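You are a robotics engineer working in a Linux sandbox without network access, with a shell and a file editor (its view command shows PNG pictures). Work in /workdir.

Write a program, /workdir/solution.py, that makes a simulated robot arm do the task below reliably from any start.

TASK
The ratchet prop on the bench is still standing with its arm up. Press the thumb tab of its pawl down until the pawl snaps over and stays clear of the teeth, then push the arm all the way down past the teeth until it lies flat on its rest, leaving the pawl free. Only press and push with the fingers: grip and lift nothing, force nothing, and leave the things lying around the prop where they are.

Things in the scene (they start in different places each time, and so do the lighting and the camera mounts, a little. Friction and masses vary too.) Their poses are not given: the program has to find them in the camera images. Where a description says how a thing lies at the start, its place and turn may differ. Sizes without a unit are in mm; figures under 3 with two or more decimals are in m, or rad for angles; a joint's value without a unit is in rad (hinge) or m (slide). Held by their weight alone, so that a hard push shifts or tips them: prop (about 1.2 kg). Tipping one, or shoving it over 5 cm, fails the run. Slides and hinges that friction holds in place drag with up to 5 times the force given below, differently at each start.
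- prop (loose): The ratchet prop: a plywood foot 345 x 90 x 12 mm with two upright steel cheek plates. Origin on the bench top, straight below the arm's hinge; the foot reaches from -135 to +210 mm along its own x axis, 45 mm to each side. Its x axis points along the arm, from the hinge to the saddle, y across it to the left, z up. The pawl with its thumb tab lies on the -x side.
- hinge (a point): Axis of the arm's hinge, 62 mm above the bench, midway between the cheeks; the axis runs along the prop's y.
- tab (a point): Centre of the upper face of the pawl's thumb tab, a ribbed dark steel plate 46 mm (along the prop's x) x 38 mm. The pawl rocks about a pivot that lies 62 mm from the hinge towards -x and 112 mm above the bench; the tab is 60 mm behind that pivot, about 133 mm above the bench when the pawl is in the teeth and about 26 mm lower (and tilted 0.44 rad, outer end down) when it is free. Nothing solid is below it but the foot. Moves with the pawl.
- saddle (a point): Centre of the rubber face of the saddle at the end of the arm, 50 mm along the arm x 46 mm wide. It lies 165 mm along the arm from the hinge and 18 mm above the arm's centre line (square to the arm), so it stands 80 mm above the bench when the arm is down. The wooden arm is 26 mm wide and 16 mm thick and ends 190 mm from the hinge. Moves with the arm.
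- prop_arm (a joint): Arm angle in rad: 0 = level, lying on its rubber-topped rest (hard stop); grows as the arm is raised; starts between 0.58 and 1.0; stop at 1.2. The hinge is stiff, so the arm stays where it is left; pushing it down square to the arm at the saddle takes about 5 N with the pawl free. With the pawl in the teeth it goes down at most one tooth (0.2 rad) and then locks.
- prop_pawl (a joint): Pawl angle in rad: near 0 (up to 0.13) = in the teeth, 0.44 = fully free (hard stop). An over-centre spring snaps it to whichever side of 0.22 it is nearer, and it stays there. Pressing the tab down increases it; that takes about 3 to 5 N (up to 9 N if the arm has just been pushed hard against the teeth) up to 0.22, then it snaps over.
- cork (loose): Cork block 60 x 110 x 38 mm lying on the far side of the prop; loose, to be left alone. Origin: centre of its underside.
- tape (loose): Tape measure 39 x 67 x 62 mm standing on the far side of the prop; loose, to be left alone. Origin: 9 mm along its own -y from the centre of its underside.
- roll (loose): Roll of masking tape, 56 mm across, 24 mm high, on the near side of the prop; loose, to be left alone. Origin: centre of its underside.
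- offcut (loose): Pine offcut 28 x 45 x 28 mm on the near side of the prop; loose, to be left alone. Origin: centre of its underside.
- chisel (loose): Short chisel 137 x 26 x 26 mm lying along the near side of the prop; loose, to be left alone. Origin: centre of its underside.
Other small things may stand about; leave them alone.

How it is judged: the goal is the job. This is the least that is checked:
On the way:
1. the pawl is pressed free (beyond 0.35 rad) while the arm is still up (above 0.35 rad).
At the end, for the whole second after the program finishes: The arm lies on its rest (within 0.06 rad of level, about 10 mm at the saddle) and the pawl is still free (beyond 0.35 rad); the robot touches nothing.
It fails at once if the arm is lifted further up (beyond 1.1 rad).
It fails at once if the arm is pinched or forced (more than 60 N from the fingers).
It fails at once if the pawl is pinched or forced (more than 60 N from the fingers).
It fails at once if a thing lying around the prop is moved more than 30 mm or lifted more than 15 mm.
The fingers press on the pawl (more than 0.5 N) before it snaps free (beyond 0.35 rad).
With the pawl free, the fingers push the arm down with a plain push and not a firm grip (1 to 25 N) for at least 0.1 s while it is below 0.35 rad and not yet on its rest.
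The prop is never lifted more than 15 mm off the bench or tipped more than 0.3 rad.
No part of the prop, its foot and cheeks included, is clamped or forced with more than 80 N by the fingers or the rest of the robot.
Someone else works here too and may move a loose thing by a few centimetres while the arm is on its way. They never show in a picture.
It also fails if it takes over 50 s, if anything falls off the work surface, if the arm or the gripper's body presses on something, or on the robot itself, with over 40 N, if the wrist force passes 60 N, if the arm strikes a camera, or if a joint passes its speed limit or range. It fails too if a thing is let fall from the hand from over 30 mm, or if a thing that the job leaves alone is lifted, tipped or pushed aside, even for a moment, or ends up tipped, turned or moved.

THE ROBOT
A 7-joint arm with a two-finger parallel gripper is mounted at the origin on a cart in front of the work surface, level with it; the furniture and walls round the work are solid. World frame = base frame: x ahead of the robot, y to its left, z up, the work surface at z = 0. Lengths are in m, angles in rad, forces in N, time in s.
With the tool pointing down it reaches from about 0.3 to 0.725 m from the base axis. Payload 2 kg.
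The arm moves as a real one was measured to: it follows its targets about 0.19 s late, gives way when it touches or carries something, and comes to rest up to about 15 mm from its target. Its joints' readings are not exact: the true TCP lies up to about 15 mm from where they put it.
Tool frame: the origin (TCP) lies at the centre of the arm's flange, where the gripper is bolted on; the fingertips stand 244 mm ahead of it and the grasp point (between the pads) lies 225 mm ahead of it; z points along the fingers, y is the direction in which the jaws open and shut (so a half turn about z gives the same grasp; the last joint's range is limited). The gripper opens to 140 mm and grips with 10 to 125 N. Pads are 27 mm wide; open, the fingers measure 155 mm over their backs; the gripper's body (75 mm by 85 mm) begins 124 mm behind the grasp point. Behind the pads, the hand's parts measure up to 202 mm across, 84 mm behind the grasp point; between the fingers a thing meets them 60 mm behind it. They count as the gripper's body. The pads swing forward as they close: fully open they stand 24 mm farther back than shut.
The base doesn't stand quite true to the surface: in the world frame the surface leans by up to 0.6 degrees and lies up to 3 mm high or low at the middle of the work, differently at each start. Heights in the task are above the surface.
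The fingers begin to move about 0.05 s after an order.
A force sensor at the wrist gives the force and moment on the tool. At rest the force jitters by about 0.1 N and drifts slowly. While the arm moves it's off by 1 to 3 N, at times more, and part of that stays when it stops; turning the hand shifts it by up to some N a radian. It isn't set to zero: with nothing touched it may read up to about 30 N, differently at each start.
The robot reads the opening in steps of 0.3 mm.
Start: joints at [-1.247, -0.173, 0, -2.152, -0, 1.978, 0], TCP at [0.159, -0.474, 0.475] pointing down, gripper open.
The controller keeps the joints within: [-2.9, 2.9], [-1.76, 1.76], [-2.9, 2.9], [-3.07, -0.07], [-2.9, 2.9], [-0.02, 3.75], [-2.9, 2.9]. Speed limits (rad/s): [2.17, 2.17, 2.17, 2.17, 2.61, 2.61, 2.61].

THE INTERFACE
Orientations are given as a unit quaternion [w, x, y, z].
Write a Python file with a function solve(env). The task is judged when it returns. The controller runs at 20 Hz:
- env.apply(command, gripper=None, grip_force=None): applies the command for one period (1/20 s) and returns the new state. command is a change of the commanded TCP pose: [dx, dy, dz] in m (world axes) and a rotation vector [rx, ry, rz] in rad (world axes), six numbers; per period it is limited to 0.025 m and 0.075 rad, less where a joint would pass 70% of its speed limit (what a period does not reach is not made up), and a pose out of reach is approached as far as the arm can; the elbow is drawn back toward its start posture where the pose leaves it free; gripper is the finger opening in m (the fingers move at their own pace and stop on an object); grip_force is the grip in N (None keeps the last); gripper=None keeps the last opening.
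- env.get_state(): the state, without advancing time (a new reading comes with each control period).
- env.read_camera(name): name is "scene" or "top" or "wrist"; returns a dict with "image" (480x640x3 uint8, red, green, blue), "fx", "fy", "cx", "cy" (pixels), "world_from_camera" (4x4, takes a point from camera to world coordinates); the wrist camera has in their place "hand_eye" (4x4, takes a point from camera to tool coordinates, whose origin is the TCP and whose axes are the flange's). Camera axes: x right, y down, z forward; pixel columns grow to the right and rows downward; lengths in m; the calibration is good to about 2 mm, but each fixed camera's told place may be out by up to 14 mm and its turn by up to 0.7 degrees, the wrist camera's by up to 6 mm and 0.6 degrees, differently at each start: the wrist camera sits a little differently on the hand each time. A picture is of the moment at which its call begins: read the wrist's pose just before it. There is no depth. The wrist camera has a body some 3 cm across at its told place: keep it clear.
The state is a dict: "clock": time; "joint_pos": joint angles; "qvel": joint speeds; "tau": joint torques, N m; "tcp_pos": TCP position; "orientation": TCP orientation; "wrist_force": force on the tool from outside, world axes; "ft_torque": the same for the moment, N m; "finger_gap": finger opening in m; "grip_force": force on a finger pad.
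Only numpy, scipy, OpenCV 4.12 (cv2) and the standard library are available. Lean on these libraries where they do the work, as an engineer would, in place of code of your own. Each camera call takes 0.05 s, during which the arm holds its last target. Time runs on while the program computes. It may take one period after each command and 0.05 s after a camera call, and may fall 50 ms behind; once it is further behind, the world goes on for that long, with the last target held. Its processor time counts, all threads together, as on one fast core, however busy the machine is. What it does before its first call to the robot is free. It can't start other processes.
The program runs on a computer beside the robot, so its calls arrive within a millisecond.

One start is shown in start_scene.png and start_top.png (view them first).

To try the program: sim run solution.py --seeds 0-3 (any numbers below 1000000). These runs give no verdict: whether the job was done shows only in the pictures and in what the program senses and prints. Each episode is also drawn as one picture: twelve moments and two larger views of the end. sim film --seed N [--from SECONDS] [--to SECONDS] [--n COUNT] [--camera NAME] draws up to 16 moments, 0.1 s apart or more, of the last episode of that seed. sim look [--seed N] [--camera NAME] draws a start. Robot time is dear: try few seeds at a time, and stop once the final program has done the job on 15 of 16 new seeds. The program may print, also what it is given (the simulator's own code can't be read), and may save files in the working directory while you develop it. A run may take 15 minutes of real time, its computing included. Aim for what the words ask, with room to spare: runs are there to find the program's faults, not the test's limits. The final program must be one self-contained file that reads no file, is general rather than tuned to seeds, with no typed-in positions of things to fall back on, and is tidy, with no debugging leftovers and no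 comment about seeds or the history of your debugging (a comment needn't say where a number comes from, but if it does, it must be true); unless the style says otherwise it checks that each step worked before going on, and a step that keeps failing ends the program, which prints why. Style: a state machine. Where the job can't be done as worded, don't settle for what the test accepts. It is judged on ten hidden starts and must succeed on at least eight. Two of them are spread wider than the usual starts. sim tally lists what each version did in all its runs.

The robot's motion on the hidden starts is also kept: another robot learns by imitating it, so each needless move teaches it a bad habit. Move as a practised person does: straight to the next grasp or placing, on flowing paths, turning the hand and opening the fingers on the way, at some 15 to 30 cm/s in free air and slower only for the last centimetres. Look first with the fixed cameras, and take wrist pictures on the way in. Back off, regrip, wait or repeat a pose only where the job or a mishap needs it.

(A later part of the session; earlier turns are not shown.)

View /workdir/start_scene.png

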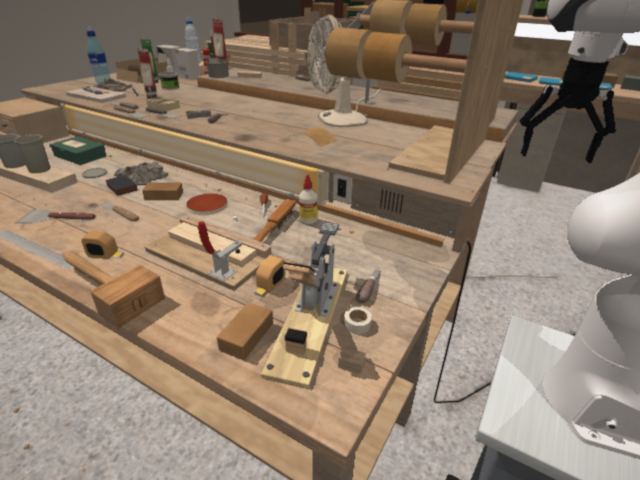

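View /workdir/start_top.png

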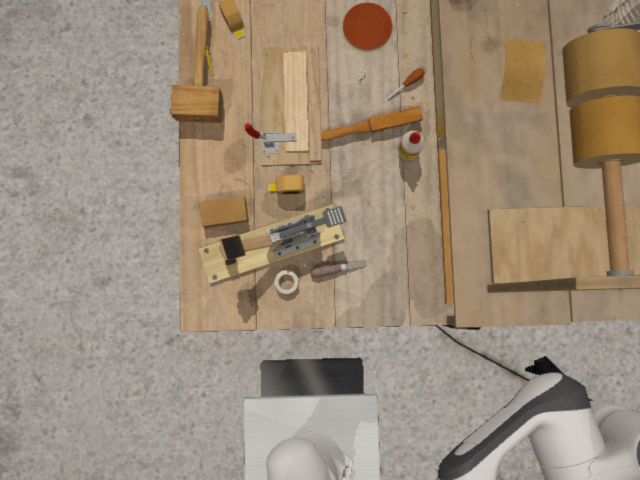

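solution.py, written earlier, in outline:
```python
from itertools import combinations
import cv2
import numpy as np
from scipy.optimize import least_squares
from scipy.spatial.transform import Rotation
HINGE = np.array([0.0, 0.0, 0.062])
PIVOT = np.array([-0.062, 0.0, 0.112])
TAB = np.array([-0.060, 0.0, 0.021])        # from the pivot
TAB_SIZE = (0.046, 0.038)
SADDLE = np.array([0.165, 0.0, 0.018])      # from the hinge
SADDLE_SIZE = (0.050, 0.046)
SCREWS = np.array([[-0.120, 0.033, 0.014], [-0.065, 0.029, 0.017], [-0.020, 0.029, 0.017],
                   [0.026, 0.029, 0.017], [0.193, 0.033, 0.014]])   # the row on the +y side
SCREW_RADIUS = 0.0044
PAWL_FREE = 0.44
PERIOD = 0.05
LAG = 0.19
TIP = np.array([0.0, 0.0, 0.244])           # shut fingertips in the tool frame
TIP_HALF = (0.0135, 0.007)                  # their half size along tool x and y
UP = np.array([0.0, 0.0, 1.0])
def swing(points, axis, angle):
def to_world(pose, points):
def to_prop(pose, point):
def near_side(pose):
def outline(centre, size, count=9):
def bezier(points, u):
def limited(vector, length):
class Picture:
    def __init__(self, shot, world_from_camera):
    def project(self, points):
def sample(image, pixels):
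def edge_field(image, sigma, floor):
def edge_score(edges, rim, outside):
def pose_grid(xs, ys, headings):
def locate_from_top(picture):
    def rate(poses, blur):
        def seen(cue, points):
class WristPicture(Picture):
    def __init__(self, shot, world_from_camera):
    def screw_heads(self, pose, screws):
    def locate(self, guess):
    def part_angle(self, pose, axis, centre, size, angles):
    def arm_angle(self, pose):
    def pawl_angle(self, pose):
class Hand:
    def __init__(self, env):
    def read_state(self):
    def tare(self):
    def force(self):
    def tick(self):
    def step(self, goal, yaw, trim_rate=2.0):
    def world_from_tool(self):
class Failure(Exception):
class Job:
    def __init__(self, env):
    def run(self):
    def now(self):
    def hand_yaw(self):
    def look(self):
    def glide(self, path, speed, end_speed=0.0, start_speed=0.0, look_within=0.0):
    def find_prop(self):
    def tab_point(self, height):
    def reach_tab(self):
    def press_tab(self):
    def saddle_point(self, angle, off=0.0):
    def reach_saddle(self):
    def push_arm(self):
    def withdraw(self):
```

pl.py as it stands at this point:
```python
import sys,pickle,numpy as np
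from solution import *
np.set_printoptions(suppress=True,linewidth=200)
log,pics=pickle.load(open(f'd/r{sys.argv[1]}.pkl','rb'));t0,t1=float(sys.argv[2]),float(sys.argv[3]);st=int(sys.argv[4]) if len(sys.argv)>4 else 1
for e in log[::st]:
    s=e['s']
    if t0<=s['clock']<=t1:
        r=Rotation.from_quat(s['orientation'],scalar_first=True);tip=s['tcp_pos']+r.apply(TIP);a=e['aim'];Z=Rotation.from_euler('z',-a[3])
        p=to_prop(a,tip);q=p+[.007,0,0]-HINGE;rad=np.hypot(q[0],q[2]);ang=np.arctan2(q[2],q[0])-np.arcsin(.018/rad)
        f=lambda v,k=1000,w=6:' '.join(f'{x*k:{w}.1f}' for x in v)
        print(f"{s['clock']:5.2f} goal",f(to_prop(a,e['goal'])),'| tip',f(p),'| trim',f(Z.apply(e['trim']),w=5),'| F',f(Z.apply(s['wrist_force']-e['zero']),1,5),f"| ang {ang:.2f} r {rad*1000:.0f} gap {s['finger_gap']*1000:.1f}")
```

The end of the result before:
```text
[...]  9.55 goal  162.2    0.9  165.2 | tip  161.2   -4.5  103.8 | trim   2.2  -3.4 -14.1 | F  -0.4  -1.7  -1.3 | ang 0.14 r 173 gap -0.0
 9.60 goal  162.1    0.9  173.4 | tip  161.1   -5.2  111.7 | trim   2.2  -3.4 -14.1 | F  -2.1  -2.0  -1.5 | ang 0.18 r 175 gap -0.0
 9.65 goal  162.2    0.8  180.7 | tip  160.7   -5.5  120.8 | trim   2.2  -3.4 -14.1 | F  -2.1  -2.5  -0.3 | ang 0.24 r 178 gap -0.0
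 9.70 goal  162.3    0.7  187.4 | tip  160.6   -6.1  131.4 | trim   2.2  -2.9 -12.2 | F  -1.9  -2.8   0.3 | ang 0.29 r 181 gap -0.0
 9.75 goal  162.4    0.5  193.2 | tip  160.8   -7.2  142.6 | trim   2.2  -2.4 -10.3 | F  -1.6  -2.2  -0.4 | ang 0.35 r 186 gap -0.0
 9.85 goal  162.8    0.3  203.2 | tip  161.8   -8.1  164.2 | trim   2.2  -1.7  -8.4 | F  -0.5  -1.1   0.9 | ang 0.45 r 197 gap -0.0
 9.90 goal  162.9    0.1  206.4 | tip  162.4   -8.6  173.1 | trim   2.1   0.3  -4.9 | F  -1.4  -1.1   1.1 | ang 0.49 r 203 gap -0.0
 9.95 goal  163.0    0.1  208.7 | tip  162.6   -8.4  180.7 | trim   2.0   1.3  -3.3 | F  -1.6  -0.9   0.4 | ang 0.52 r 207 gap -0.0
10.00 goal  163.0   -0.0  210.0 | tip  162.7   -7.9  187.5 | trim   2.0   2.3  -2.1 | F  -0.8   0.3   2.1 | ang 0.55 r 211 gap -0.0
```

View /workdir/pics/film_12_2.png

```bash
cd /workdir; cat > wv.py <<'E'
import sys,pickle,numpy as np,cv2
from solution import *
log,pics=pickle.load(open(f'd/r{sys.argv[1]}.pkl','rb'));ims=[]
for n,s,c,g in pics:
    if n!='wrist':continue
    T=np.eye(4);T[:3,:3]=Rotation.from_quat(s['orientation'],scalar_first=True).as_matrix();T[:3,3]=s['tcp_pos']
    W=WristPicture(c,T@c['hand_eye']);pose=W.locate(g);im=c['image'][...,::-1].copy()
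    if pose is not None:
        for pts in (SCREWS,swing(outline(TAB,TAB_SIZE)[0],PIVOT,W.pawl_angle(pose)[0]),swing(outline(SADDLE,SADDLE_SIZE)[0],HINGE,W.arm_angle(pose)[0])):
            for u in W.project(to_world(pose,pts)): cv2.circle(im,tuple(np.round(u).astype(int)),1,(0,255,0),-1)
    im=im[100:400];cv2.putText(im,f"{s['clock']:.2f}",(5,20),0,.7,(255,255,255),2);ims.append(im)
while len(ims)%3: ims.append(ims[0]*0)
cv2.imwrite('w.png',np.vstack([np.hstack(ims[i:i+3]) for i in range(0,len(ims),3)]))
E
python3 wv.py 0
```

View /workdir/w.png

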